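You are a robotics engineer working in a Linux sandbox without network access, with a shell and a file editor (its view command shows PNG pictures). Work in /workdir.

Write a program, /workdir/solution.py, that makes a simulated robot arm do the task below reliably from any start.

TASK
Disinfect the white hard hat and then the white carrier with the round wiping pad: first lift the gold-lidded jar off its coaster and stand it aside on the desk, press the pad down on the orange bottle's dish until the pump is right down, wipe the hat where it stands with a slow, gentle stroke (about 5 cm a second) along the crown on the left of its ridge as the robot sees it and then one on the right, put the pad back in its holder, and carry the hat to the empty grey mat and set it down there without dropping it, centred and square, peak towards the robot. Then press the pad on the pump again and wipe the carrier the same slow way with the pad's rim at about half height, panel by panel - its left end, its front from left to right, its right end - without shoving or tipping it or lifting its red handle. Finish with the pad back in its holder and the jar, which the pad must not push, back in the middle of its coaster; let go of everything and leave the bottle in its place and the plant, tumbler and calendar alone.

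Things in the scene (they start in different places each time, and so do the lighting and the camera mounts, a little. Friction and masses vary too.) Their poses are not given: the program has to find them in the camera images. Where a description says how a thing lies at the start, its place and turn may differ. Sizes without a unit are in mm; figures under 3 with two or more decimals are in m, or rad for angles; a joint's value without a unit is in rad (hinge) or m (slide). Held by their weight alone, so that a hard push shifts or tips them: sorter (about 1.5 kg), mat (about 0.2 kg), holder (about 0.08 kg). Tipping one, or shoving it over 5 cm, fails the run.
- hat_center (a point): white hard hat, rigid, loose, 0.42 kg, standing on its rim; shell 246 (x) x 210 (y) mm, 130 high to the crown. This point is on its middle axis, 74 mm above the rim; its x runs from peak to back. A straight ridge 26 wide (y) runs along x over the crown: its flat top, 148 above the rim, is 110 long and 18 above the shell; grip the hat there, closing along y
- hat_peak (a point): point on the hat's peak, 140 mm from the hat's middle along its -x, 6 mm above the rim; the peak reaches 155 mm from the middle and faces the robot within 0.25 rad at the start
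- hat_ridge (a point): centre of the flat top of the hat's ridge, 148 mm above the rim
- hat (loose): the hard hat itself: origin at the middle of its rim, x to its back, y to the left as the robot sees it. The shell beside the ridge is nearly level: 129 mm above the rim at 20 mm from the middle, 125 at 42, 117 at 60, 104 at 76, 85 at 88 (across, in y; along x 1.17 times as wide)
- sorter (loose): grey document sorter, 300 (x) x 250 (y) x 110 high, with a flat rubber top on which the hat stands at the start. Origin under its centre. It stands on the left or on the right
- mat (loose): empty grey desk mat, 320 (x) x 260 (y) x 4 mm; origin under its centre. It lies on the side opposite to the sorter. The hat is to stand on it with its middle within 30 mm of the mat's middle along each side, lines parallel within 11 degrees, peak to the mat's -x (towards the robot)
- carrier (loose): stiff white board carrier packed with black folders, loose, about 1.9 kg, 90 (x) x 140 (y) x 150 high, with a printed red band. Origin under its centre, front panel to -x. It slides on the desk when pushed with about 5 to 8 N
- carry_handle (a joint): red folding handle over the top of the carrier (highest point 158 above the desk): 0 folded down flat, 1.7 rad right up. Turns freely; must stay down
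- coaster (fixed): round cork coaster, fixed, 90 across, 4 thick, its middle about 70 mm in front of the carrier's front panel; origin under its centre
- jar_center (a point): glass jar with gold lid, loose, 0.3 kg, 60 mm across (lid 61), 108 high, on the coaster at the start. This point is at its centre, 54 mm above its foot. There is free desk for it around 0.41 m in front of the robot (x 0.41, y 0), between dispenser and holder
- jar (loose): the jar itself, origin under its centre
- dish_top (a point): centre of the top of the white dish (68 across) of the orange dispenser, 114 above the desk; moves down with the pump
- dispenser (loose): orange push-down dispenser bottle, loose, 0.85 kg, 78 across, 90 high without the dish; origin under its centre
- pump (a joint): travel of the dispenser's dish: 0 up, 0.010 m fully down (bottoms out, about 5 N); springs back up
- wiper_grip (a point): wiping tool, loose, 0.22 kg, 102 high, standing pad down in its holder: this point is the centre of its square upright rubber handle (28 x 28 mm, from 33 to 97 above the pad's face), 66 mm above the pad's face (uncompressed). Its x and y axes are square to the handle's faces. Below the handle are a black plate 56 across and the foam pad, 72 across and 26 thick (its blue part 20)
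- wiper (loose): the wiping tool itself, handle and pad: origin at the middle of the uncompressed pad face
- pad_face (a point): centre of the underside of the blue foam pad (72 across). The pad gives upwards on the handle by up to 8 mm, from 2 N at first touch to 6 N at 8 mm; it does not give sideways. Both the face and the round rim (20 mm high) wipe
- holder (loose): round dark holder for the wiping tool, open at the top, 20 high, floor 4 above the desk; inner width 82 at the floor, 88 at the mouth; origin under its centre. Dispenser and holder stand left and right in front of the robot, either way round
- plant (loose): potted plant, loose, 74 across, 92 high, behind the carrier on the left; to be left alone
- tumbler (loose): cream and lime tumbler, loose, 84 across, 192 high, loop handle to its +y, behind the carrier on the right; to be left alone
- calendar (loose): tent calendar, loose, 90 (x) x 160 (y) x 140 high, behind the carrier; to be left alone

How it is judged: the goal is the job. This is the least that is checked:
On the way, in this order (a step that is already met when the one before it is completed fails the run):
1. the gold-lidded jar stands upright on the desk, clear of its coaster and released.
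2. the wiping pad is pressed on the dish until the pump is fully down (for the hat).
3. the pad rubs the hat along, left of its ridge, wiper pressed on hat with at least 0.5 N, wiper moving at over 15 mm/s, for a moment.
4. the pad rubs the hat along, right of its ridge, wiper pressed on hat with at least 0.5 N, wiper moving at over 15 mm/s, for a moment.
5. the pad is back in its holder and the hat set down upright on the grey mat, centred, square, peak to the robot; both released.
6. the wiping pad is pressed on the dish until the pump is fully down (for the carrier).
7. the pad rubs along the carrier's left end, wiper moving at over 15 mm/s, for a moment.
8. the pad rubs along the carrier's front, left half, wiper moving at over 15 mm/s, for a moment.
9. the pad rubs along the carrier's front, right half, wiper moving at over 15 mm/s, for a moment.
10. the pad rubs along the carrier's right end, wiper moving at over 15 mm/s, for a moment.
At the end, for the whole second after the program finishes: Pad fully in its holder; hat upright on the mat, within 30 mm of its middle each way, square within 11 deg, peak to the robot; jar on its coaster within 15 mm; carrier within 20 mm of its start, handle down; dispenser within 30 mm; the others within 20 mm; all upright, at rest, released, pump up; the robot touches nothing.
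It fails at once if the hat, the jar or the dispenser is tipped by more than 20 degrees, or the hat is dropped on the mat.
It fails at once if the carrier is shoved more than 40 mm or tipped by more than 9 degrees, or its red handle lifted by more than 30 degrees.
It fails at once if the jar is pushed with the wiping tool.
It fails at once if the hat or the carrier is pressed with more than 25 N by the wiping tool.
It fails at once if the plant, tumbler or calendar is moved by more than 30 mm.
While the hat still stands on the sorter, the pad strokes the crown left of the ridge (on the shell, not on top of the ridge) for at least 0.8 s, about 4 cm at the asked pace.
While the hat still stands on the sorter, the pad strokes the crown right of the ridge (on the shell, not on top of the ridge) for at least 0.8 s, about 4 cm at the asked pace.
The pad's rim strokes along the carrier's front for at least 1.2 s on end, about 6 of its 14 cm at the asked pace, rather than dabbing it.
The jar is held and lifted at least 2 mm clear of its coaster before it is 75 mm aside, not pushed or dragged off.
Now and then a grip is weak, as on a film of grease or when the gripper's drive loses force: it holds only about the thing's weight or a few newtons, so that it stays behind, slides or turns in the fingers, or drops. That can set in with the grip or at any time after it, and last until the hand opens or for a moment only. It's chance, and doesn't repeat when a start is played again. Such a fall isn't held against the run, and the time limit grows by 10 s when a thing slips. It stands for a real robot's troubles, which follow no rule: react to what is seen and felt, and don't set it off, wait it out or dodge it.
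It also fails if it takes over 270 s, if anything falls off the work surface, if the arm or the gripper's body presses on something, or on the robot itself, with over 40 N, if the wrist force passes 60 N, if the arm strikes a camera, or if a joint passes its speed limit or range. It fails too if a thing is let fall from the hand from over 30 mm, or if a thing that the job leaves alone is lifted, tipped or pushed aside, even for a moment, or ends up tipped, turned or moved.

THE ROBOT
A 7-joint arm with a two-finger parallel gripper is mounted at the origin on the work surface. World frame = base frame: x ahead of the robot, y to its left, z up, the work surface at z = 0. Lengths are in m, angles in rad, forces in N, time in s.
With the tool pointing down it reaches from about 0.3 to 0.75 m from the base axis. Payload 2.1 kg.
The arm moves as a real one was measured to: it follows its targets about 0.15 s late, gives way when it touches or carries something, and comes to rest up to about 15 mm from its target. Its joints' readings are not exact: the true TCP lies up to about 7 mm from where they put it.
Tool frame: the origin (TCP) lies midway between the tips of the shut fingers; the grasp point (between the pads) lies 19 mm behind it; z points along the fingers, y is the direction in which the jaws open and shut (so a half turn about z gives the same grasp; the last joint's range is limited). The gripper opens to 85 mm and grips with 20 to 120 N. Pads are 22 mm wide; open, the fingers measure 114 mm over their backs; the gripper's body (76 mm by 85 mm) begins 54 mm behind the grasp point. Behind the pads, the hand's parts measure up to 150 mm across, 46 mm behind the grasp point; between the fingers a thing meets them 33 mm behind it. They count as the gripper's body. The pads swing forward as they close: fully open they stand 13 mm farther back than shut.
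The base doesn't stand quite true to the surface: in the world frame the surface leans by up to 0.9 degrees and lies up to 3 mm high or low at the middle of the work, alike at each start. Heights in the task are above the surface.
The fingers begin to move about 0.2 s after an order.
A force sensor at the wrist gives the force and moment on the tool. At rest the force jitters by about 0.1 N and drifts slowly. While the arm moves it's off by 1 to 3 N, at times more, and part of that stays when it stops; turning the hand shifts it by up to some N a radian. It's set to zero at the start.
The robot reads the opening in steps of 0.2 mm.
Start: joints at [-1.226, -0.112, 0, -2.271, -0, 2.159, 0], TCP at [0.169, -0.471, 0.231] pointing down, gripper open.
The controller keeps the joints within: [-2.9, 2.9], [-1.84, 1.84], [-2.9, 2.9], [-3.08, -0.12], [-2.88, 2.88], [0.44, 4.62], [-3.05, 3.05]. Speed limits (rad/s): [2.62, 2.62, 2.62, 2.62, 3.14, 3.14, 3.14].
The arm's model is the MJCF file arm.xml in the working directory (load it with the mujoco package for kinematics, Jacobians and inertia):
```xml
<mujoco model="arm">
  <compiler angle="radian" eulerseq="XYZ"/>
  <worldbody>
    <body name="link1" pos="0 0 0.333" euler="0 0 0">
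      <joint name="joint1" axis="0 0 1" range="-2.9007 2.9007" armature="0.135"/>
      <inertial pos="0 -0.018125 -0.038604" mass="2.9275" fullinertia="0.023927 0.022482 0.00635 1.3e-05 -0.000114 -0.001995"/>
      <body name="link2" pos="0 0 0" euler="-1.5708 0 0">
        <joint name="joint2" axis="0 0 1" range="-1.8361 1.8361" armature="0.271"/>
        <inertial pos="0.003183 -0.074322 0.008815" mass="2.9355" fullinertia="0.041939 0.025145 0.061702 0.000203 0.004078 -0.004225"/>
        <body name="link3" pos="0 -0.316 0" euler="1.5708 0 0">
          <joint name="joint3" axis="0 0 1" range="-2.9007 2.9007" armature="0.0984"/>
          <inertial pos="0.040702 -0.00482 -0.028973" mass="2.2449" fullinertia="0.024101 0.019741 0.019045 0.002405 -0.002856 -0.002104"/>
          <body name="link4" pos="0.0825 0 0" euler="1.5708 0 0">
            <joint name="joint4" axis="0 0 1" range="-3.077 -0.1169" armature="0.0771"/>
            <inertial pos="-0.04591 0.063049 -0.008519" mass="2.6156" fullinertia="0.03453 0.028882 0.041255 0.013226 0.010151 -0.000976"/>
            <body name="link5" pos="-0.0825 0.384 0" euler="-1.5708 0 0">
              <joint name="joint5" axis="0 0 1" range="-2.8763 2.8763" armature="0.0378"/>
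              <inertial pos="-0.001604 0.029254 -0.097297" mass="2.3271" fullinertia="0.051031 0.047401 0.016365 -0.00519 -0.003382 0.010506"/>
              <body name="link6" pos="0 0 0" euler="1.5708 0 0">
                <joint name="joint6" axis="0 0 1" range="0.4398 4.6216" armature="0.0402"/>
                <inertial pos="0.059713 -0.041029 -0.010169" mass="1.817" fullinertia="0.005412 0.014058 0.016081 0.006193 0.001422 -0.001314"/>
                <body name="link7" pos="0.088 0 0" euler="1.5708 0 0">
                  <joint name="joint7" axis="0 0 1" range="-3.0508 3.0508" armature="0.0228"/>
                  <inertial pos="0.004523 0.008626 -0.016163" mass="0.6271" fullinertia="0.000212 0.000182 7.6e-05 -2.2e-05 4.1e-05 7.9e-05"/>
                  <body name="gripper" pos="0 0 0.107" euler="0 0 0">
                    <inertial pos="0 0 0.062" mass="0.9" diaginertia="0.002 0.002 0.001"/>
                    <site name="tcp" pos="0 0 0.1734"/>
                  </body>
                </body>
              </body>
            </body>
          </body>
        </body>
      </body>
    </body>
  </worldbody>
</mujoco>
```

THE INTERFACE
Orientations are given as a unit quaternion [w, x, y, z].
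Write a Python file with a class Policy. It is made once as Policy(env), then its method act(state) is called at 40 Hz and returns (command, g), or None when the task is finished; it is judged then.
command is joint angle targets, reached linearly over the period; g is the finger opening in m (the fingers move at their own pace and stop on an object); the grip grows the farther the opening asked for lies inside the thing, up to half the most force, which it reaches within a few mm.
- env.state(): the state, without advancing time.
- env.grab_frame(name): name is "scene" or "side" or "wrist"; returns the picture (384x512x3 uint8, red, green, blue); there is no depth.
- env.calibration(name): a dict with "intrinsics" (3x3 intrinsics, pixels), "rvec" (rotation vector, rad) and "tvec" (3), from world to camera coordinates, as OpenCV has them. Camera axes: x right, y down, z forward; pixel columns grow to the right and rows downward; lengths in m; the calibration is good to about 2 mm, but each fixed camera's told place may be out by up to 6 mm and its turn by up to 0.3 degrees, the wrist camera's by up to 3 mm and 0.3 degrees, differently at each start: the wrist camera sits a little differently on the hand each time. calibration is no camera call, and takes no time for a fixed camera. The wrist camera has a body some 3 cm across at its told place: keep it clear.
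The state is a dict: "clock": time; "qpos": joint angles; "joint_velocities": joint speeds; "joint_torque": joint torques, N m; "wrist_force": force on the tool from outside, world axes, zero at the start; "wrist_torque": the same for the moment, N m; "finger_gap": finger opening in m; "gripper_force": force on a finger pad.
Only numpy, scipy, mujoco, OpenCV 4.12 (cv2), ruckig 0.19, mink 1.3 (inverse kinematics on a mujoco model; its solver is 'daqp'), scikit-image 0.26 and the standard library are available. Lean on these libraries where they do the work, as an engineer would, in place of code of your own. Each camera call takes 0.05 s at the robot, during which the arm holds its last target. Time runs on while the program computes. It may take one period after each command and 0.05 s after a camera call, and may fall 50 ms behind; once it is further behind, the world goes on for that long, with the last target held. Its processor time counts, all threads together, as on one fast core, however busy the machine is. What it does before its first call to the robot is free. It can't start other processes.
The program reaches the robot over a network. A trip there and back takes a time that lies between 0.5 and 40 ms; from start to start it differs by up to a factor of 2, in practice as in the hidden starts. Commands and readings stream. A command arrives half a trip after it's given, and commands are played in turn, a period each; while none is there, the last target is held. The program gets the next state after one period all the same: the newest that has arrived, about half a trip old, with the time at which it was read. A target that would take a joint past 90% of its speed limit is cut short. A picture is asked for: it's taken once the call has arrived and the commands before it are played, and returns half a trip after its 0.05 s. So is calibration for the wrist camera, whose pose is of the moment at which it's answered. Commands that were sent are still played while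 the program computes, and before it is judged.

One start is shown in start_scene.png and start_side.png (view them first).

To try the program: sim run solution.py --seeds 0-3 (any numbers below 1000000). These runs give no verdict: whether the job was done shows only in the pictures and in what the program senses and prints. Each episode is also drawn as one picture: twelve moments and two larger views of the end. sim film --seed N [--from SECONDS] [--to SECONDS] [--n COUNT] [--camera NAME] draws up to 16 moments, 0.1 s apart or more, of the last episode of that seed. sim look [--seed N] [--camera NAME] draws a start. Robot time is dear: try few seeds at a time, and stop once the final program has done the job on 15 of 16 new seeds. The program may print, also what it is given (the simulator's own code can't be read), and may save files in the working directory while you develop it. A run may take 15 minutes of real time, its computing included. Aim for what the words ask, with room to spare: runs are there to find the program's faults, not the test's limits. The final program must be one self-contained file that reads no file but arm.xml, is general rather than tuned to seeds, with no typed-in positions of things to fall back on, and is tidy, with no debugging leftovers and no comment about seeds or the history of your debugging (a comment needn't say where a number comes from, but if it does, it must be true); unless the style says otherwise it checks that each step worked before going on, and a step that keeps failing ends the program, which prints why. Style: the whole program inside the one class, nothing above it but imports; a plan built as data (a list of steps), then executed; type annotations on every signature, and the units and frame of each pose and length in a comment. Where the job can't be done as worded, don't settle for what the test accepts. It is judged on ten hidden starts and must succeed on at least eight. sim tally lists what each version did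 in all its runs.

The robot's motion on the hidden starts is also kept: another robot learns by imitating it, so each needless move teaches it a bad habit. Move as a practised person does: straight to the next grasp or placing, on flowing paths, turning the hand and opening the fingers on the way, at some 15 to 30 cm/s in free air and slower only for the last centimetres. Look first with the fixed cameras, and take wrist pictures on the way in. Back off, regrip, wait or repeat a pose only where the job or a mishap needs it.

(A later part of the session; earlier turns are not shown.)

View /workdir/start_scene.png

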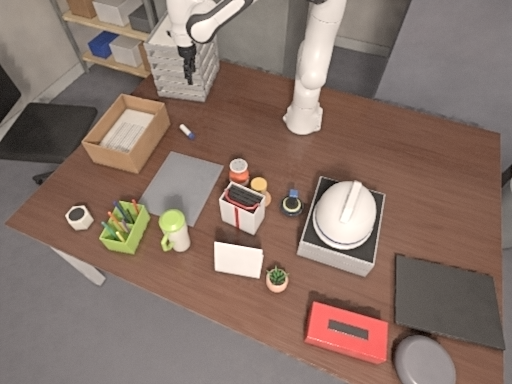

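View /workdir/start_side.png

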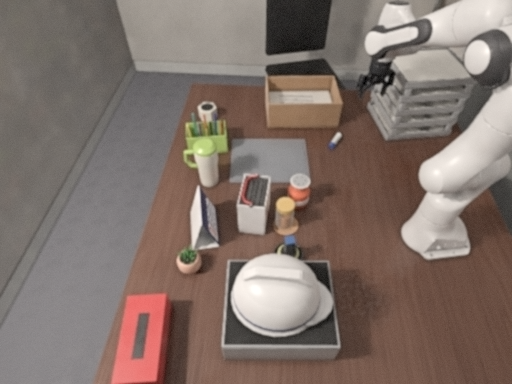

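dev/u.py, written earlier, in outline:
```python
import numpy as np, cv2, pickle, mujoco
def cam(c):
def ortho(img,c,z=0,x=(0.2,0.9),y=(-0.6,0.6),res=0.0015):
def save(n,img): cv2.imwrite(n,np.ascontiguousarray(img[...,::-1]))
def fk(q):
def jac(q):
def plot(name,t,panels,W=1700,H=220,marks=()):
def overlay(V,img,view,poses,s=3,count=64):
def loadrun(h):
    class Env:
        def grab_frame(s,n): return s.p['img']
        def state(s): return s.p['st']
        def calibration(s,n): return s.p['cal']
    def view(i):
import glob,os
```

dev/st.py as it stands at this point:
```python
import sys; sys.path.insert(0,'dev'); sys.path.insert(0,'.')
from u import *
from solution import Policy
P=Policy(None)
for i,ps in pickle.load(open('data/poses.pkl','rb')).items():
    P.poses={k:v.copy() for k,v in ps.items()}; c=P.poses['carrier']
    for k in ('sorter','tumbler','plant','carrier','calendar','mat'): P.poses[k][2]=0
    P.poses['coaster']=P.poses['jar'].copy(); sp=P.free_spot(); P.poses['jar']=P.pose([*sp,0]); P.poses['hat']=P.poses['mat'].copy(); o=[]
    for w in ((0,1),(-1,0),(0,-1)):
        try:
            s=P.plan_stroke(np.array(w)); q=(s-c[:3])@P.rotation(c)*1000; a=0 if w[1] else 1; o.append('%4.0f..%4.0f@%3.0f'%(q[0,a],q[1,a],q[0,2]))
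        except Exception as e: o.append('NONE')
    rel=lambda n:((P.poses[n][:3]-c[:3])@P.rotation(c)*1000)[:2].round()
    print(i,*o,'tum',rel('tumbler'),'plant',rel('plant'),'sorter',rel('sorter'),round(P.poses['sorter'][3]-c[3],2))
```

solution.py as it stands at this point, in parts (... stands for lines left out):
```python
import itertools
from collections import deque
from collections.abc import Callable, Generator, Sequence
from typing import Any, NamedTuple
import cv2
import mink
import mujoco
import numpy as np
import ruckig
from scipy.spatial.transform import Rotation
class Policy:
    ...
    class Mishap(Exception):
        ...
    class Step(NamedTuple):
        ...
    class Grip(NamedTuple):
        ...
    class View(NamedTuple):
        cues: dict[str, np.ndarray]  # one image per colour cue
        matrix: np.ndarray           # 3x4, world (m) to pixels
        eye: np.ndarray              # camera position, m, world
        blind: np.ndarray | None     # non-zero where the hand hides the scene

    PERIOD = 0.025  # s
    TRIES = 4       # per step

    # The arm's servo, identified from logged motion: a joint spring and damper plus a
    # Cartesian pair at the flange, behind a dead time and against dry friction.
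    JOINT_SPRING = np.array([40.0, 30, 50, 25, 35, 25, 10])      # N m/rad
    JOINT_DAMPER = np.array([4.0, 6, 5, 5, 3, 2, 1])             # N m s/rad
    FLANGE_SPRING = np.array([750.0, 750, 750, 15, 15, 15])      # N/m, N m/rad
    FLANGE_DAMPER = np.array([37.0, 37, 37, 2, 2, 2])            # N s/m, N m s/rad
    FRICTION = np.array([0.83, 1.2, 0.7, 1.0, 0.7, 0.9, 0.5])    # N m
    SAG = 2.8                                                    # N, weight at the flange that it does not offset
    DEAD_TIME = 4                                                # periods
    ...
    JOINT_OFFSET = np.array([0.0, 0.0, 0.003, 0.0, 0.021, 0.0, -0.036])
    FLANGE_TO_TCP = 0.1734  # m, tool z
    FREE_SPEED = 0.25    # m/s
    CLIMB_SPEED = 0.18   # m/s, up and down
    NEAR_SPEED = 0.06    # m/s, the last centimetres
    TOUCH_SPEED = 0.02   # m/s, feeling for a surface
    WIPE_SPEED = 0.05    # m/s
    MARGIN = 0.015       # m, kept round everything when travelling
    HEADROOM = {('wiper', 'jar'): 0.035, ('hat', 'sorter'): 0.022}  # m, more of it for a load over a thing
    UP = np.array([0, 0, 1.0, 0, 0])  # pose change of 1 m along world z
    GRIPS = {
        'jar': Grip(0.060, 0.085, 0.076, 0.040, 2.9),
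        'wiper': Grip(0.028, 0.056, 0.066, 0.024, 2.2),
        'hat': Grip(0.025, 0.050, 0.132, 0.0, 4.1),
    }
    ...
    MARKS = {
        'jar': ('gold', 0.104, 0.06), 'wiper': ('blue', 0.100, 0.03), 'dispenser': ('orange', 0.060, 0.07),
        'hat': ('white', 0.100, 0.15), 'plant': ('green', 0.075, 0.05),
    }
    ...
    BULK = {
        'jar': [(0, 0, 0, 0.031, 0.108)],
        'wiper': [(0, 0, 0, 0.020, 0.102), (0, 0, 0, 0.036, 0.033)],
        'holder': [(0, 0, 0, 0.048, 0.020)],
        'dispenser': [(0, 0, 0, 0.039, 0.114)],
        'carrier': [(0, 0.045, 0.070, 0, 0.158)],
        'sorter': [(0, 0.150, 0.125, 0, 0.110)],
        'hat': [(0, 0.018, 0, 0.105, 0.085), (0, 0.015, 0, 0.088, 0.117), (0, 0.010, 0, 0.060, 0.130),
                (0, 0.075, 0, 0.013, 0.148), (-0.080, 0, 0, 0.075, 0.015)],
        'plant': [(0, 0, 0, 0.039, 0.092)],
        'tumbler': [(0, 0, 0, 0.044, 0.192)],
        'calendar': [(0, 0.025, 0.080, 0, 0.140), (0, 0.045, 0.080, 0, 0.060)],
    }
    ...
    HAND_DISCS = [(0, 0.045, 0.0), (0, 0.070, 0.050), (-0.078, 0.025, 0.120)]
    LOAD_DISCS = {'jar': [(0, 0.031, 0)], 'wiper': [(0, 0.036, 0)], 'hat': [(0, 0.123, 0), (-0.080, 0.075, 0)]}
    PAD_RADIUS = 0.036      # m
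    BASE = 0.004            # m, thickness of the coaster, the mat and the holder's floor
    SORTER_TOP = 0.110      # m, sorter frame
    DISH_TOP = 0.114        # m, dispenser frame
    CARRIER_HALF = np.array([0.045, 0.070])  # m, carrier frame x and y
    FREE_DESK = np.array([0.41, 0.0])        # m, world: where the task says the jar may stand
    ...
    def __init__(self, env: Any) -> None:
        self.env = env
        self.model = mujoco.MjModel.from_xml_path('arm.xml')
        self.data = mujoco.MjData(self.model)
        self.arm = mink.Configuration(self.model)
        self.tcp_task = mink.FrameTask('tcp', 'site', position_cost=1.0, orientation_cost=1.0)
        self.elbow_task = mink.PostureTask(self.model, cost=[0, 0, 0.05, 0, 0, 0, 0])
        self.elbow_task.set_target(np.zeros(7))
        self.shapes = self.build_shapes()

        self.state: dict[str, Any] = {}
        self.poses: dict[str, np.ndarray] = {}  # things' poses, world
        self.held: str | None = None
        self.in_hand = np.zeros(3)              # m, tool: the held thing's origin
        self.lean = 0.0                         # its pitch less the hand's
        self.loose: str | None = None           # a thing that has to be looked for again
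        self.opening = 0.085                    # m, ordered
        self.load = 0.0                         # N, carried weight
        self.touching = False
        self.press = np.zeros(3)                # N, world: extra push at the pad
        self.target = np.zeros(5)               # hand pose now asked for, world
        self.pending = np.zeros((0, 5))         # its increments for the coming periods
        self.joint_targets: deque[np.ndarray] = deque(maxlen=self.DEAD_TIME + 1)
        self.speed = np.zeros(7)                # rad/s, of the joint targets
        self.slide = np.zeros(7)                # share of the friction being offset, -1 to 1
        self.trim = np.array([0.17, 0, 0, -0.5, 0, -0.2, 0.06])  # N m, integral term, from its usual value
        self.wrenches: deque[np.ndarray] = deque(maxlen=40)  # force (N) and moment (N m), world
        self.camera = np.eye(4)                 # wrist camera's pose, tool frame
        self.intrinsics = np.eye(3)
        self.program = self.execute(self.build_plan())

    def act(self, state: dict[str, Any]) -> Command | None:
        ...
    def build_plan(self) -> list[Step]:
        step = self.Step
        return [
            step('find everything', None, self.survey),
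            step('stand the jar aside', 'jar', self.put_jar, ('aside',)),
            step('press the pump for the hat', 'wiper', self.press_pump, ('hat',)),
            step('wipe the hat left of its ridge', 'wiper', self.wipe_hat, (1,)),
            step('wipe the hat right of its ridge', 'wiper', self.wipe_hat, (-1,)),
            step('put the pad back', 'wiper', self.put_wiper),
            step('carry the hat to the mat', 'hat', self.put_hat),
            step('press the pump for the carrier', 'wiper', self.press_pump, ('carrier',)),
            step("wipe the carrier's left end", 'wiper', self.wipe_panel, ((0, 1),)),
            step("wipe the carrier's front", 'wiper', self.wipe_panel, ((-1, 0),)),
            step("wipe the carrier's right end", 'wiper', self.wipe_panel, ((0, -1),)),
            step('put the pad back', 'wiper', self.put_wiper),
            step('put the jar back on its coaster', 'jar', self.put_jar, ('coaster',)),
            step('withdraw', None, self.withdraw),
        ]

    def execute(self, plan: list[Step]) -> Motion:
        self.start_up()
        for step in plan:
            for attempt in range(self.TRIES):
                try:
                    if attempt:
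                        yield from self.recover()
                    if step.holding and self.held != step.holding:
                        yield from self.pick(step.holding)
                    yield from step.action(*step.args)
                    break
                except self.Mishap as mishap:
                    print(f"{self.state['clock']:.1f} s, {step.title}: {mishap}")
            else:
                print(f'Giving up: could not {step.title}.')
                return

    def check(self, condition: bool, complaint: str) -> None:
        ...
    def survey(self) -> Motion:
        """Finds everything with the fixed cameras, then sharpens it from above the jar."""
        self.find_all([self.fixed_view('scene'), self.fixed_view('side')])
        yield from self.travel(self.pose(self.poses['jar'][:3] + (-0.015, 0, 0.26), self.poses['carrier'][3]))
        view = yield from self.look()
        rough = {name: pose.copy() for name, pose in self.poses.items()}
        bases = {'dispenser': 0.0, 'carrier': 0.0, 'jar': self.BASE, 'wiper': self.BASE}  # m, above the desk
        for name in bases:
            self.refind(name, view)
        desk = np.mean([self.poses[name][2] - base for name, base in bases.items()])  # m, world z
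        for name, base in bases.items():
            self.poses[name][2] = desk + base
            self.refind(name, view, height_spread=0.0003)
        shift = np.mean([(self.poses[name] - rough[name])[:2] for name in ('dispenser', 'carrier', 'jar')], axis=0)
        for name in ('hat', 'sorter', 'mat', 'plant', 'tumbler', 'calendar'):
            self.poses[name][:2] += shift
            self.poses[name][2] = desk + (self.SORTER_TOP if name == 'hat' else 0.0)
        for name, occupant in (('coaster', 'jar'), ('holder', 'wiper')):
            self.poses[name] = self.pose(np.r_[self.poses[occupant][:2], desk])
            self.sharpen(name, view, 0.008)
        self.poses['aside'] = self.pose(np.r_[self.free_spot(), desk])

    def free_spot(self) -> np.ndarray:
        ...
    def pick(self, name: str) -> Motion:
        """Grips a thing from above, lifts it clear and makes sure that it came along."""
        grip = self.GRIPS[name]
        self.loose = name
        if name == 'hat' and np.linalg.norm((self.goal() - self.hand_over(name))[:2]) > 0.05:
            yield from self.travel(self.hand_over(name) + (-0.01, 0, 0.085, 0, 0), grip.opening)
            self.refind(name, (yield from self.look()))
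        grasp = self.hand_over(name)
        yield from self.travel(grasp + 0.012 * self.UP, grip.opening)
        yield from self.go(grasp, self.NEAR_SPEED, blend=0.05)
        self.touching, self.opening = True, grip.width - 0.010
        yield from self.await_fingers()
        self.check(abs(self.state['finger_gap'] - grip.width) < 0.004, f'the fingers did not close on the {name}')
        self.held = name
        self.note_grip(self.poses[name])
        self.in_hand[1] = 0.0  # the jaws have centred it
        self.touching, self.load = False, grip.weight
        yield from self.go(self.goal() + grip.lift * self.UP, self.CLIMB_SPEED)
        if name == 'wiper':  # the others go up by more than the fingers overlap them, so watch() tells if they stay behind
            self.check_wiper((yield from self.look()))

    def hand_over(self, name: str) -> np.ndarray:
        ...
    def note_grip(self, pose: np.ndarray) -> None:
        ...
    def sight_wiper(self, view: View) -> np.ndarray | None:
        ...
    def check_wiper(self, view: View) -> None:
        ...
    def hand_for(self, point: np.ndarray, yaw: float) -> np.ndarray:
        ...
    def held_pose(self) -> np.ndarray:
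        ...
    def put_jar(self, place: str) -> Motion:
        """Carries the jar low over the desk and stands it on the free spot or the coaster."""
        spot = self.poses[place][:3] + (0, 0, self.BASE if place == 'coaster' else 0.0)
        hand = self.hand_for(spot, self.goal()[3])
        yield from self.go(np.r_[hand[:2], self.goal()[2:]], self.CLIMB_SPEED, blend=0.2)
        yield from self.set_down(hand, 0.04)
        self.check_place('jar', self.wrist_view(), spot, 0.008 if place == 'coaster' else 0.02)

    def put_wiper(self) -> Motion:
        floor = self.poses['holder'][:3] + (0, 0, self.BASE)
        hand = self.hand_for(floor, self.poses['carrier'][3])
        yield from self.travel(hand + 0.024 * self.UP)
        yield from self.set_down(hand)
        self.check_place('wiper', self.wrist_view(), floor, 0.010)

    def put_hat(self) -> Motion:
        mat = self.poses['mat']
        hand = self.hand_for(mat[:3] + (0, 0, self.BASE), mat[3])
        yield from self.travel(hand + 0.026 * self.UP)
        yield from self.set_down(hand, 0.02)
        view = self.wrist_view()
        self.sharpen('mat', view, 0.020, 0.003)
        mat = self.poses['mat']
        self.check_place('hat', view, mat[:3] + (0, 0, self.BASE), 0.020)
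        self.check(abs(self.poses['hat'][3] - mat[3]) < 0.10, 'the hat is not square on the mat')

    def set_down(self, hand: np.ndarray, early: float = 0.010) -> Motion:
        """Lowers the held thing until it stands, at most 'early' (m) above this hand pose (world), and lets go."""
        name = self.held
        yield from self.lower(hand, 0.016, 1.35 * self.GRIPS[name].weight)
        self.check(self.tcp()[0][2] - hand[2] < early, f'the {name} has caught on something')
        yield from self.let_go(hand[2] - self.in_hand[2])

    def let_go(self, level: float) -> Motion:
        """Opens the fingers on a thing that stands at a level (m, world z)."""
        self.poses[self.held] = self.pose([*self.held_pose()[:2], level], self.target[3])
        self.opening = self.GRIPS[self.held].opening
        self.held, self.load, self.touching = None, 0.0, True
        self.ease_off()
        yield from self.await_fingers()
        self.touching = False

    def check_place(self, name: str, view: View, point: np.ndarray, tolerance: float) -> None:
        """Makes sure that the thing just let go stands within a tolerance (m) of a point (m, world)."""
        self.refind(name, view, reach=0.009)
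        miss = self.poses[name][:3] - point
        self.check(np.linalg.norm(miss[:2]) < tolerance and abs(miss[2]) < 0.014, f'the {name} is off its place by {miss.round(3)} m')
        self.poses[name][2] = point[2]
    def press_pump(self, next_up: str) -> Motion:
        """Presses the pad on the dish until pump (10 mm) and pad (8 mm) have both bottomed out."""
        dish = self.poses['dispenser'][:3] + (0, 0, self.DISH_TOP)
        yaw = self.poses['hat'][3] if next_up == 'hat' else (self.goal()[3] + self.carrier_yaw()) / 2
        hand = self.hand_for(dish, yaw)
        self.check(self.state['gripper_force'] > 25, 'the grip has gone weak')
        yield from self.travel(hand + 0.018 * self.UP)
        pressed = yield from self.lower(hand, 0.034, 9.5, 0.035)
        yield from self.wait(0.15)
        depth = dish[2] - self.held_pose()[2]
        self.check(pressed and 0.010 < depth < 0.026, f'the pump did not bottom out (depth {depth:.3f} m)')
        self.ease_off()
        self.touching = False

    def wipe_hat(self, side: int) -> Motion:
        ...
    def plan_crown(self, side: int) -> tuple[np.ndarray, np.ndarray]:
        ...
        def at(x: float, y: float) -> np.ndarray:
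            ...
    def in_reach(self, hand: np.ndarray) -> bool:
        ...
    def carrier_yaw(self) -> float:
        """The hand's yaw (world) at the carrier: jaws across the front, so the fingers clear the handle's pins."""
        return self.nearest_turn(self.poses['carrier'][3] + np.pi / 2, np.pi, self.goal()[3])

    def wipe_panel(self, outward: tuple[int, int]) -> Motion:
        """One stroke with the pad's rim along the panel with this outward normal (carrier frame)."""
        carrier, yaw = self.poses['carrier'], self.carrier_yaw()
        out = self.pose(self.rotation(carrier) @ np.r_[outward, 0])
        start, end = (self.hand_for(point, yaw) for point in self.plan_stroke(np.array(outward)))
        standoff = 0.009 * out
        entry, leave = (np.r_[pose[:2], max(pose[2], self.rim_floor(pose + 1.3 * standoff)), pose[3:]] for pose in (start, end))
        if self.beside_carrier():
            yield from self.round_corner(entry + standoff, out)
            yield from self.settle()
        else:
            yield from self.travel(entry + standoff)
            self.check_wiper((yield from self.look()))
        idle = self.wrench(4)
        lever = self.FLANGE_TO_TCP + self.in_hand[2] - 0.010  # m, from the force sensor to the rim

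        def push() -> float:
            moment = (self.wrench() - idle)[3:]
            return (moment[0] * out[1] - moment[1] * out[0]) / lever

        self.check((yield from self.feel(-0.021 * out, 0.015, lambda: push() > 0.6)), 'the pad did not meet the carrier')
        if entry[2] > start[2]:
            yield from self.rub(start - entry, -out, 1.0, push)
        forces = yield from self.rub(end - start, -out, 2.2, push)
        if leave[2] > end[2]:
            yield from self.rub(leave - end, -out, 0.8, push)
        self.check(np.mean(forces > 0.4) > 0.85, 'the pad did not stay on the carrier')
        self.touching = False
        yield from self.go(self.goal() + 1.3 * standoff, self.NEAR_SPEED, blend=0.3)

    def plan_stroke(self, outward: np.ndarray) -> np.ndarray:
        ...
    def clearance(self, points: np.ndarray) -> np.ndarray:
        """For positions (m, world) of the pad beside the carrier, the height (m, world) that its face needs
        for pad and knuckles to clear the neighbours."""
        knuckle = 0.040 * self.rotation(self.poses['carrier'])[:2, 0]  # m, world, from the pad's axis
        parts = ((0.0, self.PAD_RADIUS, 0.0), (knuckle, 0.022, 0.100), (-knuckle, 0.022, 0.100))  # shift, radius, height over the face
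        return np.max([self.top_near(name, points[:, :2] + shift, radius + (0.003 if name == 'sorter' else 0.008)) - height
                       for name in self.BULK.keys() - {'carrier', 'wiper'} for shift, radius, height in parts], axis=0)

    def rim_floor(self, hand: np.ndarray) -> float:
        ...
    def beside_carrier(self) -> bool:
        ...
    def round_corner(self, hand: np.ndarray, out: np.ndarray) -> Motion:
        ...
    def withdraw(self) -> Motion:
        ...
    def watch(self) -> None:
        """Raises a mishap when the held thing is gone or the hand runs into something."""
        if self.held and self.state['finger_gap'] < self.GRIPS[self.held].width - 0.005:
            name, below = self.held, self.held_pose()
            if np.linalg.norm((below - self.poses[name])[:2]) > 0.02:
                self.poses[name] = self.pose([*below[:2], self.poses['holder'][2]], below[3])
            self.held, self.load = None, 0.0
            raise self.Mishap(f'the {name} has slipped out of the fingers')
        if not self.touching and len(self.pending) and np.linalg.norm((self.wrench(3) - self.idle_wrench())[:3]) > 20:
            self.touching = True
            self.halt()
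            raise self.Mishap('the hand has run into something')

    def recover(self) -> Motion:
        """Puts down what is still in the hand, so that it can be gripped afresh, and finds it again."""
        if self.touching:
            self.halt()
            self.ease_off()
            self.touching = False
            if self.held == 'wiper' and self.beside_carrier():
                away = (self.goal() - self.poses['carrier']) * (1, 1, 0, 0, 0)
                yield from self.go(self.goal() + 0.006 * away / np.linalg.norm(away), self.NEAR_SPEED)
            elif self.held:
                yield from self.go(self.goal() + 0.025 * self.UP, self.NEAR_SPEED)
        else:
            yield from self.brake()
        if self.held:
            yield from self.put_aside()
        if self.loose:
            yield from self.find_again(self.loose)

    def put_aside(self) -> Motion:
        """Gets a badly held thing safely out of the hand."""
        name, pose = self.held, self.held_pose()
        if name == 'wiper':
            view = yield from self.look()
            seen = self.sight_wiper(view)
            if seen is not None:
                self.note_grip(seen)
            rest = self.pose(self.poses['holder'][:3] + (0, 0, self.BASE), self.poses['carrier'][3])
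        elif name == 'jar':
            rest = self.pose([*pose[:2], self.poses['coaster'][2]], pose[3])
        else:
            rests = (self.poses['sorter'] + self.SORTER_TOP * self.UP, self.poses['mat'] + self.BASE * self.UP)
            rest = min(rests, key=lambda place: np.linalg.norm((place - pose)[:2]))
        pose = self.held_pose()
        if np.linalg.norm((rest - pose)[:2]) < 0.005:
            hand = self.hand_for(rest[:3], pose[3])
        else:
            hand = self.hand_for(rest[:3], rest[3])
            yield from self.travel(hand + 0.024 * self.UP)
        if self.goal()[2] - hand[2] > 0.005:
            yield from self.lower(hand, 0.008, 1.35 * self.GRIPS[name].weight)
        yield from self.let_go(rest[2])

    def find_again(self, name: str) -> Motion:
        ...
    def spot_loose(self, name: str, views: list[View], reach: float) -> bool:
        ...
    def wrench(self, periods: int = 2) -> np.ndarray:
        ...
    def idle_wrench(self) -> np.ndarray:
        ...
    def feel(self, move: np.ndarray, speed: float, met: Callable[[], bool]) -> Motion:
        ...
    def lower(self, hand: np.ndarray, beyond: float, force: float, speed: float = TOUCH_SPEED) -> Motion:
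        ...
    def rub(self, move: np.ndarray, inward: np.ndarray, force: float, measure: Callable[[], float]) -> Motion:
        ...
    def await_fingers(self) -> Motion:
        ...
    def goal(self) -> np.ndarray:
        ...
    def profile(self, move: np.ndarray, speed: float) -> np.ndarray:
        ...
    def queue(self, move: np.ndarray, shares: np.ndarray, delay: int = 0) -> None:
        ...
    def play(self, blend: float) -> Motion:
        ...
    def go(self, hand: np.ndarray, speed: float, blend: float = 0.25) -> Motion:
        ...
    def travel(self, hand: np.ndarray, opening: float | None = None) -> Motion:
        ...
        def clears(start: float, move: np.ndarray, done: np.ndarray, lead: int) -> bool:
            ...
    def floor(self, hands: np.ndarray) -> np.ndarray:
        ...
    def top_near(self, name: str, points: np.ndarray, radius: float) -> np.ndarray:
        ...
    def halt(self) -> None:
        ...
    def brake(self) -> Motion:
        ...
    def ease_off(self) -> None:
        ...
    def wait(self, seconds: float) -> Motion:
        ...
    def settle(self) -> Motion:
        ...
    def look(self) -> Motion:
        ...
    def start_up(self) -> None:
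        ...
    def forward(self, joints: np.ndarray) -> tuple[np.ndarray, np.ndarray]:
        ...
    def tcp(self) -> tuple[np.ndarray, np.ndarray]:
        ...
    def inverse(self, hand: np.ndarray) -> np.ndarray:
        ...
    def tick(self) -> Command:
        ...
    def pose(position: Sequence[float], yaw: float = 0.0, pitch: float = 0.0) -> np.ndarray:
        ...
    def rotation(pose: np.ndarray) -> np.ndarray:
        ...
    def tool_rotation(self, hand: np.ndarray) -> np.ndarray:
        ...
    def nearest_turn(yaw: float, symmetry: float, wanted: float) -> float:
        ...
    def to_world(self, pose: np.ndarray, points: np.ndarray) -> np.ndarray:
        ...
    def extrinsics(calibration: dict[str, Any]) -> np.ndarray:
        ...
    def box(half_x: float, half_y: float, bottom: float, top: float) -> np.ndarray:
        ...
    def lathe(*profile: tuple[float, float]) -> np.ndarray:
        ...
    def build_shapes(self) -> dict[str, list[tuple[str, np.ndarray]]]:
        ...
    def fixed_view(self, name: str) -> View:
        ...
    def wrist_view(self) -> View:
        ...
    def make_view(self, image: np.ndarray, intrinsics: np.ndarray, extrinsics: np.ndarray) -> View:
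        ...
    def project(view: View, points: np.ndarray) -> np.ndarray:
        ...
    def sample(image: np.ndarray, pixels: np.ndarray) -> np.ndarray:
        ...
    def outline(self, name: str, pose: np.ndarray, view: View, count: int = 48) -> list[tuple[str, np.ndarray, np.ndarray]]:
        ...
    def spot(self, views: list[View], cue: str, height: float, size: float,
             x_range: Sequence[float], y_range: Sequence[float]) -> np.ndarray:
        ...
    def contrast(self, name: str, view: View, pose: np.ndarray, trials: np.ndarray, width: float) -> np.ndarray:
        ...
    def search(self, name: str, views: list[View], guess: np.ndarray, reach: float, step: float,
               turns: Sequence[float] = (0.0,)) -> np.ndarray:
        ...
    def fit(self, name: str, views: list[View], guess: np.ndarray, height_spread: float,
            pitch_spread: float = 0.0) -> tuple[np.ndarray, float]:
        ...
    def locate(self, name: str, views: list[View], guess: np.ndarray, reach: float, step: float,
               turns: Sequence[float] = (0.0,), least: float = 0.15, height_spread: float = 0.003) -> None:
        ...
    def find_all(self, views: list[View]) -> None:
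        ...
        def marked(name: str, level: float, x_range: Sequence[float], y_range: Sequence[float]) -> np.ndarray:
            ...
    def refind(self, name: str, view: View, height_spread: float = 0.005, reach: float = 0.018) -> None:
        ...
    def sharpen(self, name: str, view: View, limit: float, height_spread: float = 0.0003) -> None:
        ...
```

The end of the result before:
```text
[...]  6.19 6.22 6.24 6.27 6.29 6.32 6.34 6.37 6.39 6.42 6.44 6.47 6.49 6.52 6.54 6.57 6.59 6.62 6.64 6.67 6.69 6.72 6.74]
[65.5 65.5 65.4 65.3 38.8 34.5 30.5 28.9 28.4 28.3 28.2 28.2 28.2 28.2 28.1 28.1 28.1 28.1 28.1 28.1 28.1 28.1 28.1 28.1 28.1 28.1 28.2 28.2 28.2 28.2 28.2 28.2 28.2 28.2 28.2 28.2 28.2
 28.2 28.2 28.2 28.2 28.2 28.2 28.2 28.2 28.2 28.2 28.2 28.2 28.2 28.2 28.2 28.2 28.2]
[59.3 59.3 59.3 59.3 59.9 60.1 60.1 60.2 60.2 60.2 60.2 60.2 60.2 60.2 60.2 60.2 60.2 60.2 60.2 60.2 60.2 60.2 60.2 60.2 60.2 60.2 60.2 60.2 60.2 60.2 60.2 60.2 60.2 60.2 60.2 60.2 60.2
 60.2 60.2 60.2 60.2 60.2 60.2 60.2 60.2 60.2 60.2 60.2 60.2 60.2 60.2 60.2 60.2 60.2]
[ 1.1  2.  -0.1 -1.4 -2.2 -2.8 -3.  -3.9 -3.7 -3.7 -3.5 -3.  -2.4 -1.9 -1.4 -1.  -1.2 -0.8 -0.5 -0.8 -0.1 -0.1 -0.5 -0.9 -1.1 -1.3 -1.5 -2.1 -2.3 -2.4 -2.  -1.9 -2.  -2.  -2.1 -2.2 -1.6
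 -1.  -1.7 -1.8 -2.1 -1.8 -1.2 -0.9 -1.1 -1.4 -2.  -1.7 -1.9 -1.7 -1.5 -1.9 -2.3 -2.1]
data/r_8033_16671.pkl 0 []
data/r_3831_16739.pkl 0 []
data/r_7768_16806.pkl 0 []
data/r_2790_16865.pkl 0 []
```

```bash
cd /workdir && python - <<'E'
import sys; sys.path.insert(0,'dev'); sys.path.insert(0,'.')
from u import *
for h,spans in (('9521',[(4.6,5.6),(7.4,8.4),(31.3,33)]),('6379',[(11.0,12.2)]),('7912',[(76.5,79.2)])):
    d=rd(h); L=d['log']; t=np.array([l[0]['clock'] for l in L]); gf=np.array([l[0]['gripper_force'] for l in L]); gap=np.array([l[0]['finger_gap'] for l in L]); Fz=np.array([l[0]['wrist_force'][2] for l in L]); z=np.array([fk(l[0]['qpos'])[0][2] for l in L])
    for a,b in spans:
        s=np.where((t>a)&(t<b))[0][::2 if b-a<2 else 4]; print(h,a,b); print(gf[s].round(0)); print((gap[s]*1000).round(1)); print(Fz[s].round(1)); print((z[s]*1000).round())
    print([(round(n[0],1),n[2]) for n in d['notes'] if len(n)==3 and ('off its' in n[2] or 'slipped' in n[2])])
E
```

```text
9521 4.6 5.6
[ 0.  0.  0.  0.  0.  0.  0.  0. 65. 65. 66. 66. 65. 39. 31. 28. 28. 28. 28. 28.]
[85.  85.  85.  85.  83.6 77.2 70.5 63.5 59.3 59.3 59.3 59.3 59.3 59.9 60.1 60.2 60.2 60.2 60.2 60.2]
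[-0.3 -0.2  0.3 -0.1  0.4  0.1  0.   0.4  0.3 -1.7  1.2  1.1 -0.1 -2.2 -3.  -3.7 -3.5 -2.4 -1.4 -1.2]
[ 84.  83.  83.  83.  83.  83.  83.  83.  84.  84.  84.  84.  84.  84.  85.  87.  92.  98. 104. 111.]
9521 7.4 8.4
[28. 28. 28. 28. 28. 28. 28. 27. 27. 27. 27. 27. 27. 27.  0.  0.  0.  0.  0.]
[60.2 60.2 60.2 60.2 60.2 60.2 60.2 60.2 60.2 60.2 60.2 60.2 60.2 60.2 61.6 68.3 75.2 81.7 85. ]
[-1.6 -1.7 -2.2 -2.  -2.5 -2.6  1.9  1.7  1.4  2.5  2.8  3.3 -0.2 -0.2 -0.1  0.5  0.5  0.1  0.1]
[93. 90. 87. 85. 82. 80. 79. 78. 78. 78. 78. 78. 78. 78. 78. 78. 78. 78. 78.]
9521 31.3 33
[ 0.  0.  0.  0.  0.  0.  0.  0.  0.  0.  0.  0.  0.  0.  0.  0.  0.  6. 64. 64. 64. 64. 23. 12. 11.  9.  4.  0.  0.  0.  0.  0.  0.  0.]
[50.1 50.1 50.1 50.1 50.1 50.1 50.1 50.1 50.1 50.1 50.1 50.1 50.1 50.1 48.7 41.7 34.3 26.8 24.2 24.2 24.2 24.2 25.4 25.6 25.6 25.6 25.6 18.7 15.1 15.  15.  15.  15.  15. ]
[ 0.6 -0.6 -0.4 -0.7 -1.4 -1.1 -0.6 -0.7 -0.4 -0.1 -0.6 -0.4  0.   0.   0.5 -0.1  0.5  9.9  0.  -0.8 -0.5  1.  -1.7 -1.4 -1.6 -1.4 -0.4  0.1  0.5  2.   0.5  0.2  0.   0. ]
[302. 292. 283. 274. 267. 262. 258. 256. 253. 251. 249. 248. 248. 248. 248. 248. 248. 248. 248. 248. 248. 248. 248. 249. 252. 255. 260. 265. 270. 273. 274. 273. 272. 271.]
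[(8.3, 'the jar is off its place by [-0.001  0.002 -0.001] m'), (11.3, 'the wiper has slipped in the fingers (0.001 m, -0.02 rad)'), (17.3, 'the wiper has slipped in the fingers (0.003 m, 0.01 rad)'), (28.8, 'the wiper is off its place by [-0.003 -0.001  0.001] m'), (39.5, 'the hat is off its place by [0.    0.001 0.003] m'), (43.7, 'the wiper has slipped in the fingers (0.001 m, -0.02 rad)'), (49.6, 'the wiper has slipped in the fingers (-0.000 m, -0.00 rad)'), (64.7, 'the wiper is off its place by [-0.001 -0.001  0.001] m'), (70.2, 'the jar is off its place by [ 0.002 -0.    -0.   ] m')]
6379 11.0 12.2
[ 0. 59. 59. 59. 59. 59. 59. 59. 59. 61. 25. 18. 60. 59. 59. 59. 59. 59. 59. 59. 59. 59. 59.]
[32.8 28.2 28.1 27.9 27.9 27.9 27.9 27.9 27.9 27.9 28.7 29.5 28.9 28.4 28.2 28.2 28.2 28.2 28.2 28.2 28.2 28.2 28.2]
[-0.1  0.4  0.6  0.7  0.6  0.5 -2.8 -2.9 -3.1 -3.1 -2.9 -2.1 -3.1 -1.1 -1.4 -2.2 -2.  -2.2 -3.  -3.8 -3.7 -3.7 -2.9]
[ 67.  67.  67.  67.  67.  67.  67.  69.  71.  75.  79.  84.  88.  90.  91.  91.  91.  91.  92.  93.  97. 103. 111.]
[(8.6, 'the jar is off its place by [-0.001 -0.     0.001] m'), (11.8, 'the wiper has slipped in the fingers (0.002 m, -0.04 rad)'), (18.2, 'the wiper has slipped in the fingers (-0.004 m, -0.02 rad)'), (28.7, 'the wiper is off its place by [-0.001  0.     0.002] m'), (37.9, 'the hat is off its place by [-0.001  0.    -0.001] m'), (42.3, 'the wiper has slipped in the fingers (0.001 m, -0.01 rad)'), (49.1, 'the wiper has slipped in the fingers (0.001 m, 0.00 rad)'), (63.6, 'the wiper is off its place by [ 0.002 -0.     0.001] m'), (69.0, 'the jar is off its place by [ 0.    -0.001  0.001] m')]
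7912 76.5 79.2
[ 0.  0.  0.  0.  0.  0.  0.  0.  0.  0.  0.  0.  0.  0.  0.  0.  0.  0.  0.  0. 66. 67. 67. 66. 66. 66.]
[56.  56.  56.  64.3 78.  85.  85.  85.  85.  85.  85.  85.  85.  85.  85.  85.  85.  85.  83.6 70.5 59.4 59.4 59.4 59.4 59.4 59.4]
[-1.5  0.7  1.1  2.2 -0.3 -0.6  0.4  1.2  0.7  0.3  1.1  1.3  0.9 -0.4 -0.2  0.3 -0.2  0.4  0.   0.4 -0.6  0.7 -0.8 -4.  -3.7 -2.6]
[ 86. 102. 117. 126. 126. 124. 123. 124. 124. 124. 124. 120. 109.  97.  88.  81.  77.  76.  76.  76.  77.  77.  77.  78.  82.  87.]
[(5.7, 'the jar has slipped in the fingers (0.002 m, -0.00 rad)'), (8.3, 'the jar is off its place by [ 0.002 -0.    -0.004] m'), (11.5, 'the wiper has slipped in the fingers (0.005 m, -0.00 rad)'), (16.9, 'the wiper has slipped in the fingers (0.003 m, 0.01 rad)'), (31.0, 'the wiper has slipped in the fingers (0.004 m, 0.01 rad)'), (33.2, 'the wiper has slipped in the fingers (0.003 m, 0.00 rad)'), (40.5, 'the wiper is off its place by [ 0.001 -0.002 -0.005] m'), (45.2, 'the hat has slipped in the fingers (0.000 m, -0.01 rad)'), (49.6, 'the hat is off its place by [-0.    -0.002  0.004] m'), (52.9, 'the wiper has slipped in the fingers (0.001 m, 0.00 rad)'), (58.2, 'the wiper has slipped in the fingers (-0.003 m, -0.02 rad)'), (76.2, 'the wiper is off its place by [ 0.003 -0.    -0.005] m'), (79.1, 'the jar has slipped in the fingers (-0.015 m, -0.20 rad)'), (83.4, 'the jar has slipped in the fingers (-0.020 m, -0.45 rad)')]
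```

```bash
cd /workdir && cp solution.py dev/v3.py && python - <<'E'
s=open('solution.py').read()
def rep(a,b):
    global s
    assert s.count(a)==1,(s.count(a),a)
    s=s.replace(a,b)
rep("""    TRIES = 4       # per step
""","""    TRIES = 4       # per step
    FIRM = 40.0     # N on a finger pad; a sound grip reads about 60
""")
rep("""        self.lean = 0.0                         # its pitch less the hand's
        self.loose: str | None = None           # a thing that has to be looked for again
""","""        self.lean = 0.0                         # rad, its pitch less the hand's
        self.parting = False                    # whether it is being put down
        self.weak_for = 0.0                     # s for which the grip has not been firm
        self.handled: str | None = None         # the thing last reached for, which a mishap may have moved
        self.attempt = 0                        # at the current step
""")
rep("        self.loose = name\n","        self.handled, self.parting = name, False\n")
rep("""        if self.loose:
            yield from self.find_again(self.loose)""","""        if self.handled:
            yield from self.find_again(self.handled)""")
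rep("""            step('find everything', None, self.survey),
""","""            step('find everything', None, self.survey),
            step('look closer from above the jar', None, self.inspect),
""")
rep("""            for attempt in range(self.TRIES):
                try:
                    if attempt:
""","""            for self.attempt in range(self.TRIES):
                try:
                    if self.attempt:
""")
rep('''        """Finds everything with the fixed cameras, then sharpens it from above the jar."""
        self.find_all([self.fixed_view('scene'), self.fixed_view('side')])
        yield from self.travel(self.pose(self.poses['jar'][:3] + (-0.015, 0, 0.26), self.poses['carrier'][3]))
''','''        """Finds everything with the fixed cameras."""
        self.find_all([self.fixed_view('scene'), self.fixed_view('side')])
        yield self.tick()

    def inspect(self) -> Motion:
        """Sharpens the poses with a wrist picture on the way to the jar, from higher up if it has to be repeated."""
        above = (-0.015, 0, 0.26 + 0.025 * self.attempt)  # m, world, from the jar's foot
        yield from self.travel(self.pose(self.poses['jar'][:3] + above, self.poses['carrier'][3]))
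''')
rep("""    def put_wiper(self) -> Motion:
""",'''    def put_wiper(self) -> Motion:
        """Carries the wiper to its holder and stands it in it."""
        self.parting = True
''')
rep("""    def put_hat(self) -> Motion:
""",'''    def put_hat(self) -> Motion:
        """Carries the hat to the middle of the mat and stands it there, lined up with it."""
''')
rep("""        name = self.held
        yield from self.lower(hand, 0.016""","""        name, self.parting = self.held, True
        yield from self.lower(hand, 0.016""")
rep("        self.check(self.state['gripper_force'] > 25, 'the grip has gone weak')\n","")
rep('''        """The hand's yaw (world) at the carrier: jaws across the front, so the fingers clear the handle's pins."""
        return self.nearest_turn(self.poses['carrier'][3] + np.pi / 2, np.pi, self.goal()[3])
''','''        """The hand's yaw (world) at the carrier: jaws on the diagonal that points away from the tumbler."""
        return self.poses['carrier'][3] - 0.87
''')
rep("""        standoff = 0.009 * out
        entry, leave = (np.r_[pose[:2], max(pose[2], self.rim_floor(pose + 1.3 * standoff)), pose[3:]] for pose in (start, end))
        if self.beside_carrier():
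            yield from self.round_corner(entry + standoff, out)
            yield from self.settle()
        else:
            yield from self.travel(entry + standoff)
""","""        sink = max(self.rim_floor(start + 0.012 * out) - start[2], 0.0)  # m, to slide down where a neighbour is close
        entry = start + 0.009 * out + sink * self.UP
        if self.beside_carrier():
            yield from self.round_corner(entry, out)
            yield from self.settle()
        else:
            yield from self.travel(entry)
""")
rep("""        if entry[2] > start[2]:
            yield from self.rub(start - entry, -out, 1.0, push)
        forces = yield from self.rub(end - start, -out, 2.2, push)
        if leave[2] > end[2]:
            yield from self.rub(leave - end, -out, 0.8, push)
        self.check(np.mean(forces > 0.4) > 0.85, 'the pad did not stay on the carrier')
        self.touching = False
        yield from self.go(self.goal() + 1.3 * standoff, self.NEAR_SPEED, blend=0.3)
""",'''        if sink:
            yield from self.rub(-sink * self.UP, -out, 1.0, push)
        forces = yield from self.rub(end - start, -out, 2.2, push)
        self.check(np.mean(forces > 0.4) > 0.85, 'the pad did not stay on the carrier')
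        climb, away = self.plan_exit(start, end, out)
        if climb:
            yield from self.rub(climb * self.UP, -out, 0.8, push)
        self.touching = False
        yield from self.go(self.goal() + away, self.NEAR_SPEED, blend=0.3)

    def plan_exit(self, start: np.ndarray, end: np.ndarray, out: np.ndarray) -> tuple[float, np.ndarray]:
        """How to leave the panel facing 'out' after a stroke between two hand poses (world): how far (m) to
        slide up it first, and the move (hand pose change, world) away, slanted back if a neighbour is close."""
        back = (start - end) / np.linalg.norm(start - end)
        moves = [0.012 * out + slant * back for slant in (0.0, 0.008, 0.016)]
        climbs = [max(self.rim_floor(end + move) - end[2], 0.0) for move in moves]
        return min(climbs), moves[np.argmin(climbs)]
''')
rep("""        knuckle = 0.040 * self.rotation(self.poses['carrier'])[:2, 0]  # m, world, from the pad's axis
        parts = ((0.0, self.PAD_RADIUS, 0.0), (knuckle, 0.022, 0.100), (-knuckle, 0.022, 0.100))  # shift, radius, height over the face
""","""        yaw = self.carrier_yaw()
        knuckle = 0.040 * np.array([-np.sin(yaw), np.cos(yaw)])  # m, world, from the pad's axis
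        # Discs (m): shift, radius, height over the pad's face.
        parts = ((0.0, self.PAD_RADIUS, 0.0), (knuckle, 0.020, 0.100), (-knuckle, 0.020, 0.100))
""")
rep('''        """Raises a mishap when the held thing is gone or the hand runs into something."""
''','''        """Raises a mishap when the held thing is gone, its grip is weak or the hand runs into something.

        A weak grip counts while the wiper is in use, or while another thing is still near where it was
        picked up; later on, finishing the carry is the quickest way to get it down.
        """
''')
rep("""            raise self.Mishap(f'the {name} has slipped out of the fingers')
""","""            raise self.Mishap(f'the {name} has slipped out of the fingers')
        self.weak_for = self.weak_for + self.PERIOD if self.held and self.state['gripper_force'] < self.FIRM else 0.0
        if self.weak_for > 0.2 and not self.parting:
            carried = np.linalg.norm((self.target - self.poses[self.held])[:2])  # m
            self.check(self.held != 'wiper' and carried > 0.05, f'the grip on the {self.held} has gone weak')
""")
rep('''        """Puts down what is still in the hand, so that it can be gripped afresh, and finds it again."""
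''','''        """Puts down what is still in the hand, so that it can be gripped afresh, and finds it again."""
        self.parting = True
''')
a=s.index('        name, pose = self.held, self.held_pose()\n        if name == \'wiper\':'); b=s.index("        if self.goal()[2] - hand[2] > 0.005:")
s=s[:a]+'''        name = self.held
        if name == 'wiper':
            seen = self.sight_wiper((yield from self.look()))
            if seen is not None:
                self.note_grip(seen)
            rests = [self.pose(self.poses['holder'][:3] + (0, 0, self.BASE), self.poses['carrier'][3])]
        elif name == 'jar':
            rests = [self.poses['jar'], self.poses['coaster'] + self.BASE * self.UP, self.poses['aside']]
        else:
            rests = [self.poses['hat'], self.poses['mat'] + self.BASE * self.UP]
        pose = self.held_pose()
        distances = [np.linalg.norm((rest - pose)[:2]) for rest in rests]  # m
        rest = rests[np.argmin(distances)]
        if name == 'jar' or min(distances) < 0.03:
            hand = self.hand_for(rest[:3], pose[3])
            yield from self.go(np.r_[hand[:2], self.goal()[2], hand[3:]], self.CLIMB_SPEED, blend=0.05)
        else:
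            hand = self.hand_for(rest[:3], rest[3])
            yield from self.travel(hand + 0.024 * self.UP)
'''+s[b:]
rep('"""Gets a badly held thing safely out of the hand."""','"""Stands a badly held thing on the nearest place that is sure to be free, and lets go."""')
open('solution.py','w').write(s)
E
sed -i "s/P.poses\['hat'\]=P.poses\['mat'\].copy(); o=\[\]/P.poses['hat']=P.poses['mat'].copy(); o=[]/" dev/st.py; python dev/st.py | cut -c1-80 | grep -v -E ' 41\.\. -41@ 65   66\.\. -66@ 65  -41\.\.  41@ 65'; awk 'length>120' solution.py | wc -l
```

```text
4   21.. -41@ 65   66.. -66@ 65  -41..  41@ 65 tum [ 106. -315.] plant [104. 115
6   41.. -41@ 65   66.. -66@ 65  -41..  14@ 65 tum [ 102. -126.] plant [ 92. 207
7   39.. -41@ 65   66.. -66@ 65  -41..  41@ 65 tum [  73. -240.] plant [105. 157
10    8.. -41@ 65   66.. -66@ 65  -41..  41@ 65 tum [ 120. -265.] plant [ 86. 13
101   41.. -41@ 65   66.. -66@ 65  -41..  -6@ 65 tum [  60. -164.] plant [130. 2
104   41.. -41@ 65   66.. -66@ 65  -41..  31@ 65 tum [ 104. -156.] plant [ 71. 2
107   41.. -41@ 65   46.. -66@ 65  -41..  41@ 65 tum [ 171. -281.] plant [172. 1
111    0.. -41@ 65   66.. -66@ 65  -41..  41@ 65 tum [ 131. -289.] plant [ 80. 1
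114   41.. -41@ 65   66.. -66@ 65  -41.. -14@ 65 tum [  59. -157.] plant [ 87. 2
115   14.. -41@ 65   66.. -63@ 65  -41..  41@ 65 tum [  71. -259.] plant [ 81. 1
119   41.. -41@ 65   66.. -66@ 65  -41.. -10@ 65 tum [  49. -171.] plant [118. 2
122   12.. -41@ 65   66.. -66@ 65  -41..  41@ 65 tum [ 111. -188.] plant [ 79. 1
125   16.. -41@ 65   66.. -66@ 65  -41..  41@ 65 tum [ 113. -208.] plant [ 68. 1
131   37..  -2@ 65   66.. -66@ 65  -41..  41@ 65 tum [  67. -283.] plant [118. 1
133   31.. -41@ 65   66.. -66@ 65  -41..  18@ 65 tum [  50. -188.] plant [106. 1
134   41.. -41@ 65   66.. -66@ 65  -41..  23@ 65 tum [  95. -157.] plant [ 59. 1
137   14.. -41@ 65   66.. -66@ 65  -41..  41@ 65 tum [  43. -275.] plant [ 96. 1
141    4.. -41@ 65   66.. -66@ 65  -41..  41@ 65 tum [ 135. -273.] plant [ 86. 1
142   33.. -41@ 65   66.. -66@ 65  -41..  41@ 65 tum [  76. -290.] plant [112. 1
143   41.. -12@ 65   66.. -66@ 65  -41..  41@ 65 tum [  79. -286.] plant [123. 1
30
```

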